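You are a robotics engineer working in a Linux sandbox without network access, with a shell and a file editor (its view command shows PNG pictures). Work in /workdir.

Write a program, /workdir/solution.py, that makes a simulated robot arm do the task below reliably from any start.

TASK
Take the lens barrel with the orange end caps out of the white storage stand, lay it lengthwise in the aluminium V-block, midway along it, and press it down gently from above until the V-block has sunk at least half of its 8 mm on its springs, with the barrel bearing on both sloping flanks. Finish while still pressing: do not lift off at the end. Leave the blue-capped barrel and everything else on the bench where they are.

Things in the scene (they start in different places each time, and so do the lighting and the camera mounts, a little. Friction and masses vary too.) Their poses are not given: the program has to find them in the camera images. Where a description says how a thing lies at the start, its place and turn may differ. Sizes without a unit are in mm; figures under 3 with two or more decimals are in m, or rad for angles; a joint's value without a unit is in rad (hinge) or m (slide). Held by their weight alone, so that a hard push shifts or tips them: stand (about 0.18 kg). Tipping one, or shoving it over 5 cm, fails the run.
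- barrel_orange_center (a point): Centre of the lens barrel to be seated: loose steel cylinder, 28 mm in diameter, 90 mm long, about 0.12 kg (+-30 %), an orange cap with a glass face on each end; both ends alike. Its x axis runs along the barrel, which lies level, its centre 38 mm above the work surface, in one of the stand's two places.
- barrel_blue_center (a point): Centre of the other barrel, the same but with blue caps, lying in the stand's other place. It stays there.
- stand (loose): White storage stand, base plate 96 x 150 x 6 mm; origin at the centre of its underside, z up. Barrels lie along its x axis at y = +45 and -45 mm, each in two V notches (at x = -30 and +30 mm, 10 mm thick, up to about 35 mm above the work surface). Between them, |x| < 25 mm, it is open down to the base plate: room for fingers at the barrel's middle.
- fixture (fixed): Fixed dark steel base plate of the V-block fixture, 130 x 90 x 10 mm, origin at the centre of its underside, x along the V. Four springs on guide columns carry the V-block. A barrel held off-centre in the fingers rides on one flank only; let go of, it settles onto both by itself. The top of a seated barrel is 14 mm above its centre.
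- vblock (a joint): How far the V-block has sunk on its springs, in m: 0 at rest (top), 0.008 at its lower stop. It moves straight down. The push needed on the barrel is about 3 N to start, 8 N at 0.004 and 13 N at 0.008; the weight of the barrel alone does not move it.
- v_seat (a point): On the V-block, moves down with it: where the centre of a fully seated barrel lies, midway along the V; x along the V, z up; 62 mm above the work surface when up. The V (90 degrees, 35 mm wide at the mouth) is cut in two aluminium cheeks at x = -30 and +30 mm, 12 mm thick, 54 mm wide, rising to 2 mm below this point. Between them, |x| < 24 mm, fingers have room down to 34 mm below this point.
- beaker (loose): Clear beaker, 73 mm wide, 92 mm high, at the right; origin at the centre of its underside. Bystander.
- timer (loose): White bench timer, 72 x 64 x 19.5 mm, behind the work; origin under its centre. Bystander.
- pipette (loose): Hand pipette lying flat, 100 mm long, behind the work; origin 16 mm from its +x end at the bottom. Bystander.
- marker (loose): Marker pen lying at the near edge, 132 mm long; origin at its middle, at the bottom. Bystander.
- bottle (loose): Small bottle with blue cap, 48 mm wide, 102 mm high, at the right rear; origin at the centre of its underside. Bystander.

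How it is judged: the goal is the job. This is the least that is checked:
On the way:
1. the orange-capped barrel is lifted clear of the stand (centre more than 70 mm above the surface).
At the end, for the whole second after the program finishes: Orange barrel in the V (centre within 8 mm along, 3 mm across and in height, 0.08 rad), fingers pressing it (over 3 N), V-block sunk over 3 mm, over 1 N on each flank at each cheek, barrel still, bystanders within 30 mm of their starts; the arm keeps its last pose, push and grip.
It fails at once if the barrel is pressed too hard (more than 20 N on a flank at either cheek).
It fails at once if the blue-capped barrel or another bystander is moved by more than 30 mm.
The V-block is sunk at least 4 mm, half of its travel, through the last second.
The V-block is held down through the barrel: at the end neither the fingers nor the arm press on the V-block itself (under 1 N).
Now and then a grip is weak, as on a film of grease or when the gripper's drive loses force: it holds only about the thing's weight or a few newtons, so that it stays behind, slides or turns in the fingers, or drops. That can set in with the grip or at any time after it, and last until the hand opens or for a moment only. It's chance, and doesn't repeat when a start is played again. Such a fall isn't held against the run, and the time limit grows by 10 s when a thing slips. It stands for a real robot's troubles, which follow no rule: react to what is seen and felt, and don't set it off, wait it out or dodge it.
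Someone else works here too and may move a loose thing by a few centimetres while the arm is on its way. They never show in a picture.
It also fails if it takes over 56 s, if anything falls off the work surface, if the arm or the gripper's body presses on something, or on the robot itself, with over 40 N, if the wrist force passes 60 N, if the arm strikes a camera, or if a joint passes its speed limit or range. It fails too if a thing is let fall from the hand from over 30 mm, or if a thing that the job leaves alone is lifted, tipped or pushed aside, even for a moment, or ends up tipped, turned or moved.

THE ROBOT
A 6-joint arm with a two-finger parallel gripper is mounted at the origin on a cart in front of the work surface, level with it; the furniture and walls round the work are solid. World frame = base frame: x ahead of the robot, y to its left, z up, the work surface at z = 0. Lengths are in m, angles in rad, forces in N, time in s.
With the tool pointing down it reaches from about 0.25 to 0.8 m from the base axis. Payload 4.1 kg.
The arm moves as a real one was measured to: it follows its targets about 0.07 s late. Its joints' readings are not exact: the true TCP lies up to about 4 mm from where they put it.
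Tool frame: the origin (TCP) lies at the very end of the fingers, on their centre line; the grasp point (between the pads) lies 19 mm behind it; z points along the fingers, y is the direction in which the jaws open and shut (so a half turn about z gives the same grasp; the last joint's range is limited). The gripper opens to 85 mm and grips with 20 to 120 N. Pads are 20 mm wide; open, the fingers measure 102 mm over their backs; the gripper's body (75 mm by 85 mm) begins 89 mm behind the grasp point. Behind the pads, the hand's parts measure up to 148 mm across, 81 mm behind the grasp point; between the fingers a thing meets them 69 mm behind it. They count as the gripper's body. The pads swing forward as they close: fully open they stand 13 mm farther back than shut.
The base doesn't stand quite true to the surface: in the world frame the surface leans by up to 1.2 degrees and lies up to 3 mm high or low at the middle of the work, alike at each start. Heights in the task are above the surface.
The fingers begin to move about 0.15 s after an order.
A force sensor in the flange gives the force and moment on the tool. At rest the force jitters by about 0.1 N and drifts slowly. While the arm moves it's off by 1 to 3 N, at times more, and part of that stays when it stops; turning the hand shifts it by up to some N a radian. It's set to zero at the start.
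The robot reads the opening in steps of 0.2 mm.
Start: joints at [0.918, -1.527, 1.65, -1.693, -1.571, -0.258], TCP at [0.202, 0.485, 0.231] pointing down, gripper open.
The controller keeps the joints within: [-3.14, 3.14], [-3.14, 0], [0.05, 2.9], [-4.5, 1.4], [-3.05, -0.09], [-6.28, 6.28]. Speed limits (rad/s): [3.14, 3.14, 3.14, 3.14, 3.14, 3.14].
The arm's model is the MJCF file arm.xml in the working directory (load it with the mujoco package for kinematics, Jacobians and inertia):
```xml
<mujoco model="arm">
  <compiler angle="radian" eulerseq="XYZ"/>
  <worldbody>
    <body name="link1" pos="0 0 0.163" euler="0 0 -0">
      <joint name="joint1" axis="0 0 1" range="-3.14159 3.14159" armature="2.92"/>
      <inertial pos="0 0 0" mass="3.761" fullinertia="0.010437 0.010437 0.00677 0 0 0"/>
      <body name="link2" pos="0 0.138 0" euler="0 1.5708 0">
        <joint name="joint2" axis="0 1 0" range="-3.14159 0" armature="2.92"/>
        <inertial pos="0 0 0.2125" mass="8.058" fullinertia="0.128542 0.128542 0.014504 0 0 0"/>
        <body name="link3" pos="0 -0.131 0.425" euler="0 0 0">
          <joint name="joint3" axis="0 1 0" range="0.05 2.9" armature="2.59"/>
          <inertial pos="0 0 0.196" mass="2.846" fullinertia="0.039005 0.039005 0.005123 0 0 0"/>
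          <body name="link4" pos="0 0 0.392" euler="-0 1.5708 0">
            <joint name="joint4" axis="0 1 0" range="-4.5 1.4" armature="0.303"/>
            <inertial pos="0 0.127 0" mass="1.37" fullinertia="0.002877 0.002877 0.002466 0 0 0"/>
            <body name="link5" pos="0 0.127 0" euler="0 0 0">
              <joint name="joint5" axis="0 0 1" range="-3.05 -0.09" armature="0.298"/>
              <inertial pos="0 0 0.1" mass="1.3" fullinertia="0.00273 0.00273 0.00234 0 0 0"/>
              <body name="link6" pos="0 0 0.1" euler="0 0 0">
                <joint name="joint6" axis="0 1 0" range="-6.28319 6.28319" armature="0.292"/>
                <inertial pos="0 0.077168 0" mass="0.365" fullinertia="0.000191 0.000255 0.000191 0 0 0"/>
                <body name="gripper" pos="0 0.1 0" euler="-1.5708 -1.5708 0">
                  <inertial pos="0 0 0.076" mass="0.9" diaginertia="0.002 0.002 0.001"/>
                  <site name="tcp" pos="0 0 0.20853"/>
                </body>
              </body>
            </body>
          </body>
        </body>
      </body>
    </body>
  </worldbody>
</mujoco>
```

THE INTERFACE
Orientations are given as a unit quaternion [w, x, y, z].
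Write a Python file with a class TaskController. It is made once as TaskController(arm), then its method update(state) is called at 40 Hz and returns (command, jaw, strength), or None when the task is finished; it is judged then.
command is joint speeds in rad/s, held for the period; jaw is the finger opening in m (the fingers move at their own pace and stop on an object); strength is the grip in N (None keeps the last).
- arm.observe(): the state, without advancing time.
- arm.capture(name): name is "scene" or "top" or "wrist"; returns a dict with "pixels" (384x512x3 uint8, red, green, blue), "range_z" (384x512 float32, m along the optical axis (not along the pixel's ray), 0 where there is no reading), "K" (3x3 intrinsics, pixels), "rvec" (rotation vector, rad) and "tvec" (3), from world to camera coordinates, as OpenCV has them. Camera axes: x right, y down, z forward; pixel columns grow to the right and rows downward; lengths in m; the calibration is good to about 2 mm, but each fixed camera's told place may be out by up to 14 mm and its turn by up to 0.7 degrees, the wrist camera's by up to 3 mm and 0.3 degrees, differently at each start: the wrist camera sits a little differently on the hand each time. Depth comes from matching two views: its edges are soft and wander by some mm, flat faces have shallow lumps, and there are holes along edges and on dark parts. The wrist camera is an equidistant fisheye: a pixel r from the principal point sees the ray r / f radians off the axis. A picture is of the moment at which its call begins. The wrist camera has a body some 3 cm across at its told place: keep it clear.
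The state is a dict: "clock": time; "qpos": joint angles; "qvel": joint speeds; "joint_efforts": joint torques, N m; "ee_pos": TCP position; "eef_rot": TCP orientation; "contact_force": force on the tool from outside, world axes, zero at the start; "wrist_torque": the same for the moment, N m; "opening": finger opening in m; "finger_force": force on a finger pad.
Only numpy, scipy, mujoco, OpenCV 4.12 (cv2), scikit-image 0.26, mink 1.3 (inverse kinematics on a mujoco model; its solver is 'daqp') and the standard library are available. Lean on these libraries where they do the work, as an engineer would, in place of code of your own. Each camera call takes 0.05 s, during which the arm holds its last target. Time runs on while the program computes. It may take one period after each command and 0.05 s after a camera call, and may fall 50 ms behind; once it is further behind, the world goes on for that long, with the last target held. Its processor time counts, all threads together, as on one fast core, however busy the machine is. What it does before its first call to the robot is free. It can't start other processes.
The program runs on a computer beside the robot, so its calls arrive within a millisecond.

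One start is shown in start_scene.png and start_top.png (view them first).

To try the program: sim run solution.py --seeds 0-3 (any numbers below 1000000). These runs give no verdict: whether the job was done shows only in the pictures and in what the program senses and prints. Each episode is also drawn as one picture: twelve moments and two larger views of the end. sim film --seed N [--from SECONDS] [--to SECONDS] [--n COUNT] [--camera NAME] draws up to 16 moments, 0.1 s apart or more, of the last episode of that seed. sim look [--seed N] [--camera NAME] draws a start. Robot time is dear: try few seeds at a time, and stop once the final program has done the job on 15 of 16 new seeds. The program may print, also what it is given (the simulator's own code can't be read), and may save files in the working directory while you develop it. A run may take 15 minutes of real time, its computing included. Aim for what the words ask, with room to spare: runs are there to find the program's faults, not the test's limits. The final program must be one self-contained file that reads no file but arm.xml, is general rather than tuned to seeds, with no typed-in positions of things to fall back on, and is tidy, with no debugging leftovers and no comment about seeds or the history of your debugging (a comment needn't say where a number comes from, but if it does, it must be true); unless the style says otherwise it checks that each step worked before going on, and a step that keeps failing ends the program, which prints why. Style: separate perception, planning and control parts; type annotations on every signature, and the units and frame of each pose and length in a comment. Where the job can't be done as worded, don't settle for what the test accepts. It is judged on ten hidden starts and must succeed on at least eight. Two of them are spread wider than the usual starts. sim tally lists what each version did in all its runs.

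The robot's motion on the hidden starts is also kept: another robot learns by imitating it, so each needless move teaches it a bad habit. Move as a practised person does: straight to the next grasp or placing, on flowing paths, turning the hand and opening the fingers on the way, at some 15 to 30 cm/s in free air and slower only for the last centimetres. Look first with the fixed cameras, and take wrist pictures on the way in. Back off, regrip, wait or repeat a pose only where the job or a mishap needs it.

```bash
cd /workdir; ls -la; cat arm.xml | head -5; sim --help; sim run --help; sim look --help; sim film --help; nproc
```

View /workdir/start_scene.png

View /workdir/start_top.png

```text
total 568
drwxr-xr-x  3 agent agent   4096 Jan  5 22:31 .
drwxr-xr-x 23 root  root    4096 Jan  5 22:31 ..
-rw-r--r--  1 agent agent   1909 Jan  1  1970 arm.xml
drwxr-xr-x  2 agent agent   4096 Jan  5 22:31 pics
-rw-r--r--  1 agent agent 266854 Jan  1  1970 start_scene.png
-rw-r--r--  1 agent agent 291251 Jan  1  1970 start_top.png
<mujoco model="arm">
  <compiler angle="radian" eulerseq="XYZ"/>
  <worldbody>
    <body name="link1" pos="0 0 0.163" euler="0 0 -0">
      <joint name="joint1" axis="0 0 1" range="-3.14159 3.14159" armature="2.92"/>
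usage: sim [-h] {run,look,film,tally} ...

positional arguments:
  {run,look,film,tally}

options:
  -h, --help            show this help message and exit
usage: sim run [-h] [--seeds SEEDS] [--film] program

positional arguments:
  program

options:
  -h, --help     show this help message and exit
  --seeds SEEDS
  --film
usage: sim look [-h] [--seed SEED] [--camera CAMERA]

options:
  -h, --help       show this help message and exit
  --seed SEED
  --camera CAMERA
usage: sim film [-h] [--seed SEED] [--from START] [--to STOP] [--n N]
                [--camera CAMERA]

options:
  -h, --help       show this help message and exit
  --seed SEED
  --from START
  --to STOP
  --n N
  --camera CAMERA
4
```

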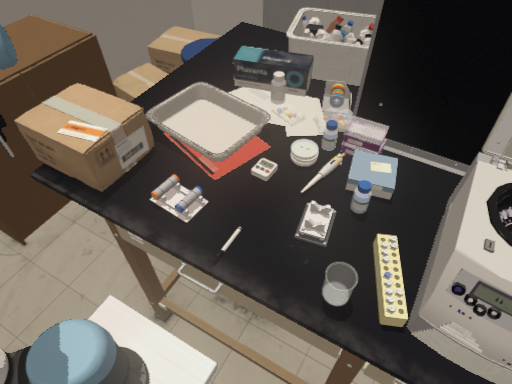

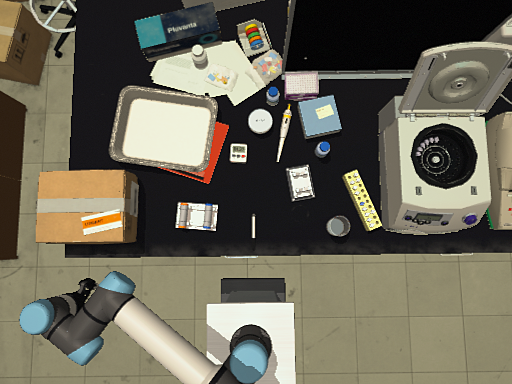

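```bash
cd /workdir; mkdir -p data; cat > probe0.py <<'E'
import pickle, time, os, numpy as np
class TaskController:
    def __init__(s, arm): s.arm=arm
    def update(s, st):
        d={n:s.arm.capture(n) for n in ("scene","top","wrist")}
        d['st']=st
        i=0
        while os.path.exists(f'data/start{i}.pkl'): i+=1
        pickle.dump(d,open(f'data/start{i}.pkl','wb')); print(i, st)
        return None
E
sim run probe0.py --seeds 0; ls data pics; for s in 1 2 3; do sim look --seed $s --camera top; done;  sim look --seed 0 --camera wrist
```

```text
seed 0: ran (1.45 s)
  peaks (forces smoothed over 0.04 s; joint_speed as a share of its limit): {'wrist_N': 0.03, 'joint_speed': 0.0}
  printed:
    0 {'clock': 0.0, 'qpos': array([ 0.91788 , -1.527108,  1.649628, -1.693188, -1.5708  , -0.258144]), 'qvel': array([ 0.0001837 , -0.00059479, -0.00143361,  0.00023086, -0.0015916 ,
            0.00043965]), 'joint_efforts': array([-4.19246929e-01, -2.40407870e+01, -2.30299933e+01, -2.55650465e+00,
           -6.75575837e-03,  4.82746399e-03]), 'ee_pos': array([0.2019224 , 0.48458651, 0.23114787]), 'eef_rot': array([ 2.25212712e-05,  8.32045080e-01,  5.54708013e-01, -6.01091259e-05]), 'contact_force': array([0., 0., 0.]), 'wrist_torque': array([-6.50960696e-05, -9.15922496e-04,  5.54051043e-04]), 'finger_force': 0.0, 'opening': 0.085312}
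1 run
data:
start0.pkl

pics:
picture: /workdir/pics/look_1.png
picture: /workdir/pics/look_2.png
picture: /workdir/pics/look_3.png
picture: /workdir/pics/look_4.png
```

```bash
cd /workdir; cat > v.py <<'E'
import pickle,cv2,numpy as np
from scipy.spatial.transform import Rotation as Rot
np.set_printoptions(precision=4,suppress=True)
d=pickle.load(open('data/start0.pkl','rb'))
rows=[]
for n in ('scene','top','wrist'):
    c=d[n];R=cv2.Rodrigues(c['rvec'])[0];p=-R.T@c['tvec']
    print(n,c.keys(),c['K'],p,R.T,sep='\n')
    z=c['range_z'];zz=cv2.applyColorMap(np.clip(z/np.percentile(z,95)*255,0,255).astype('u1'),cv2.COLORMAP_TURBO);zz[z==0]=0
    rows.append(np.hstack([c['pixels'][...,::-1],zz]))
st=d['st'];Rt=Rot.from_quat(st['eef_rot'],scalar_first=True).as_matrix()
print(Rt, Rt.T@(p-st['ee_pos']),Rt.T@R.T,sep='\n')
cv2.imwrite('pics/a.png',np.vstack(rows))
L=[cv2.imread(f'pics/look_{i}.png') for i in (1,2,3,4)];print(L[0].shape)
cv2.imwrite('pics/b.png',np.vstack([np.hstack(L[:2]),np.hstack(L[2:])]))
E
python v.py
```

View /workdir/pics/a.png

View /workdir/pics/b.png

```text
scene
dict_keys(['pixels', 'range_z', 'K', 'rvec', 'tvec'])
[[357.4846   0.     259.1873]
 [  0.     357.4846 192.3613]
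 [  0.       0.       1.    ]]
[-0.0091 -0.3694  0.8234]
[[ 0.4768 -0.6648  0.5751]
 [-0.8786 -0.3411  0.3341]
 [-0.0259 -0.6646 -0.7467]]
top
dict_keys(['pixels', 'range_z', 'K', 'rvec', 'tvec'])
[[426.2301   0.     256.2571]
 [  0.     426.2301 183.3731]
 [  0.       0.       1.    ]]
[0.4138 0.022  1.6169]
[[-0.0029 -0.9927  0.1209]
 [-0.9999  0.0012 -0.0141]
 [ 0.0139 -0.121  -0.9926]]
wrist
dict_keys(['pixels', 'range_z', 'K', 'rvec', 'tvec'])
[[297.3186   0.     258.2449]
 [  0.     297.3186 188.677 ]
 [  0.       0.       1.    ]]
[0.242  0.5569 0.4212]
[[ 0.9225 -0.3712 -0.106 ]
 [-0.386  -0.8871 -0.253 ]
 [-0.0001  0.2743 -0.9617]]
[[ 0.3846  0.9231 -0.0001]
 [ 0.9231 -0.3846 -0.0001]
 [-0.0001 -0.     -1.    ]]
[ 0.0822  0.0092 -0.19  ]
[[-0.0015 -0.9617 -0.2741]
 [ 1.     -0.0014 -0.0005]
 [ 0.0001 -0.2741  0.9617]]
(384, 512, 3)
```

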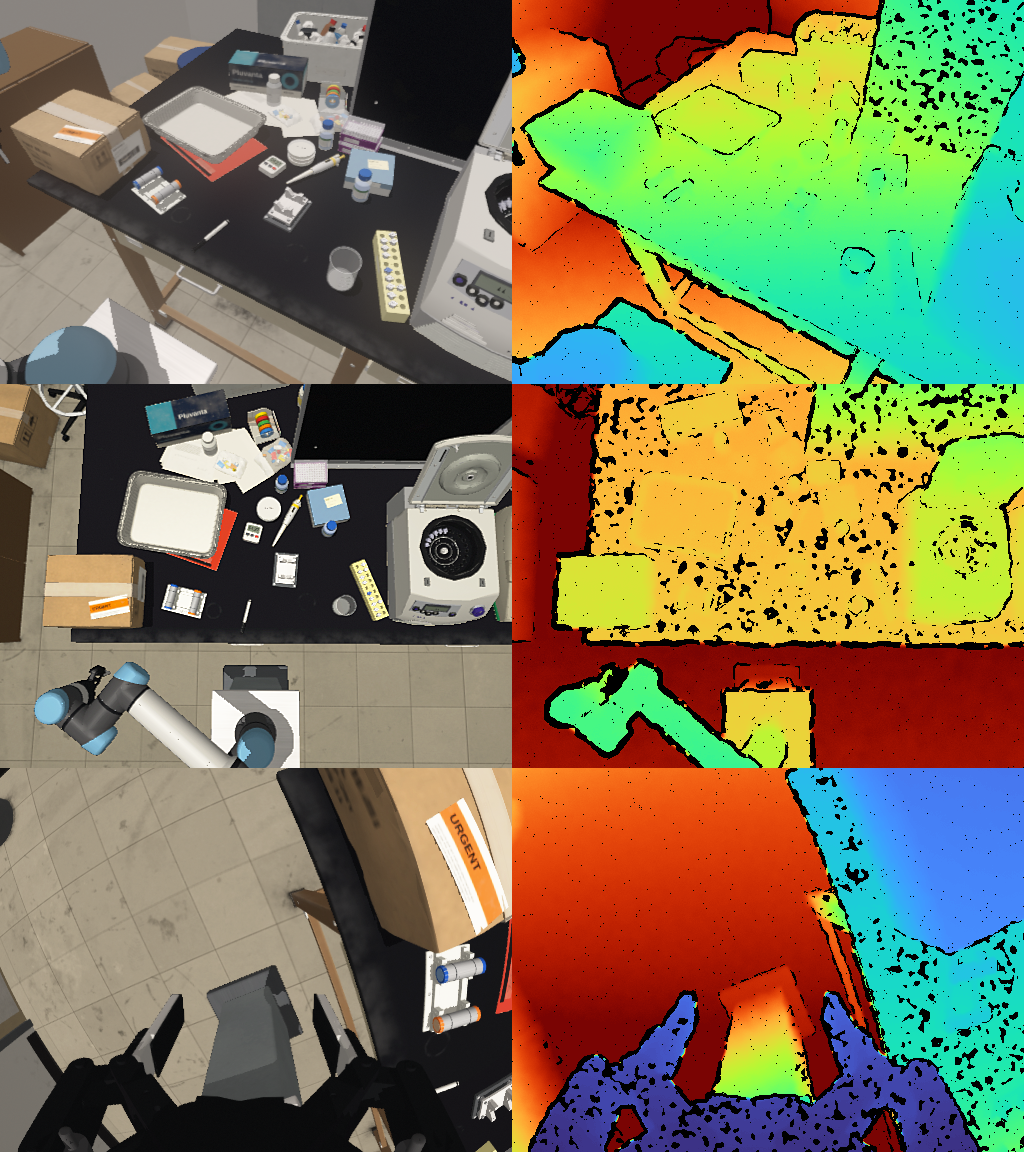

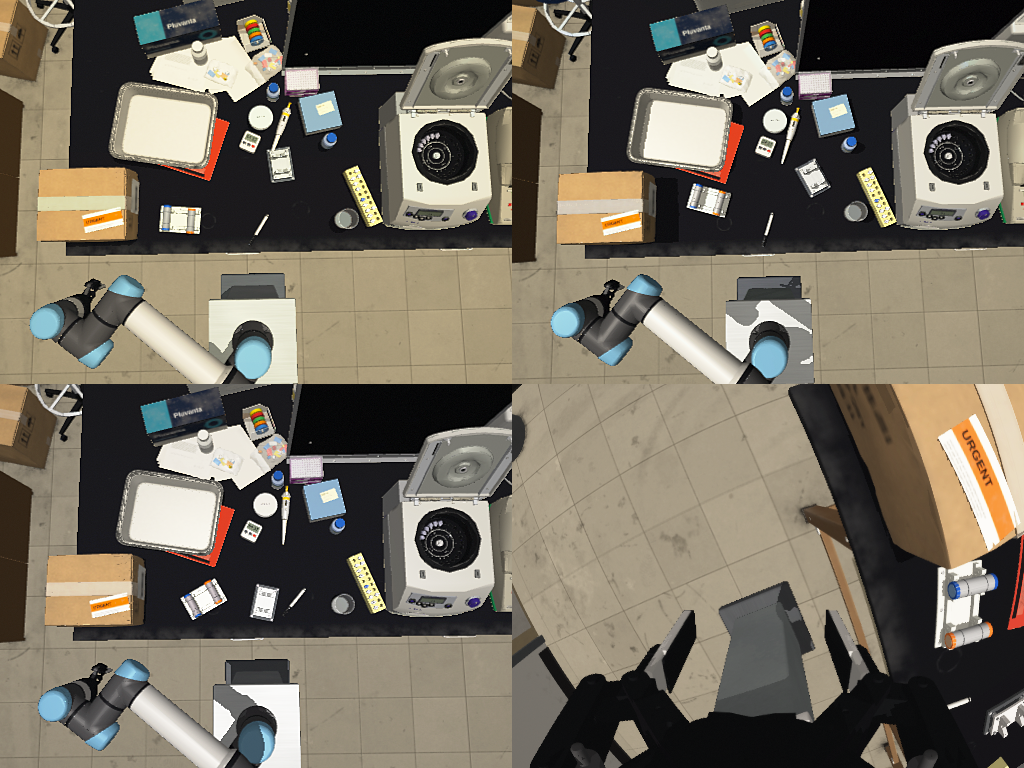

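```bash
cd /workdir; cat > u.py <<'E'
import pickle,cv2,numpy as np
from scipy.spatial.transform import Rotation as Rot
np.set_printoptions(precision=4,suppress=True,linewidth=160)
def cloud(c,fish=False):
    K=c['K'];v,u=np.mgrid[:384,:512];x=(u-K[0,2])/K[0,0];y=(v-K[1,2])/K[1,1]
    if fish:
        r=np.hypot(x,y)+1e-9;s=np.tan(r)/r;x=x*s;y=y*s
    z=c['range_z'];P=np.dstack([x*z,y*z,z]);R=cv2.Rodrigues(c['rvec'])[0]
    W=(P-c['tvec'])@R;W[z==0]=np.nan;return W
def hm(z,lo=-.01,hi=.08):
    o=cv2.applyColorMap(np.clip(np.nan_to_num((z-lo)/(hi-lo))*255,0,255).astype('u1'),cv2.COLORMAP_TURBO);o[np.isnan(z)]=0;return o
E
cat > v.py <<'E'
from u import *
d=pickle.load(open('data/start0.pkl','rb'))
rows=[]
for n,(x,y) in (('scene',(120,140)),('top',(130,140))):
    c=d[n];W=cloud(c)
    for im in (c['pixels'][...,::-1],hm(W[...,2])):
        rows.append(cv2.resize(im[y:y+110,x:x+200],None,fx=4,fy=4,interpolation=cv2.INTER_NEAREST))
cv2.imwrite('pics/a.png',np.vstack([np.hstack(rows[:2]),np.hstack(rows[2:])]))
for p in [(50,180),(135,178),(135,235),(50,235),(185,217),(285,185),(345,220),(370,205),(330,143),(220,150),(215,168),(250,255),(400,200),(420,130)]: print(p,W[p[1],p[0]])
E
python v.py; for s in 4 5 6 7 8 9 10 11 12 13 14 15; do sim look --seed $s --camera top; done >/dev/null; python -c "
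import cv2,numpy as np
L=[cv2.resize(cv2.imread(f'pics/look_{i}.png')[90:270,110:400],None,fx=1.5,fy=1.5) for i in range(5,17)]
cv2.imwrite('pics/b.png',np.vstack([np.hstack(L[i:i+3]) for i in range(0,12,3)]))"
```

View /workdir/pics/a.png

View /workdir/pics/b.png

```text
(50, 180) [0.6043 0.7092 0.1564]
(135, 178) [0.6127 0.4223 0.1435]
(135, 235) [0.4161 0.421  0.1252]
(50, 235) [0.4169 0.6936 0.1677]
(185, 217) [0.4824 0.2654 0.02  ]
(285, 185) [ 0.6006 -0.1083  0.0322]
(345, 220) [ 0.4699 -0.3334  0.0173]
(370, 205) [ 0.5238 -0.4206  0.0493]
(330, 143) [ 0.7448 -0.267   0.1066]
(220, 150) [0.7371 0.1371 0.0174]
(215, 168) [0.6618 0.1525 0.0541]
(250, 255) [0.3414 0.0232 0.0153]
(400, 200) [ 0.5318 -0.4884  0.1748]
(420, 130) [ 0.7544 -0.5339  0.2605]
```

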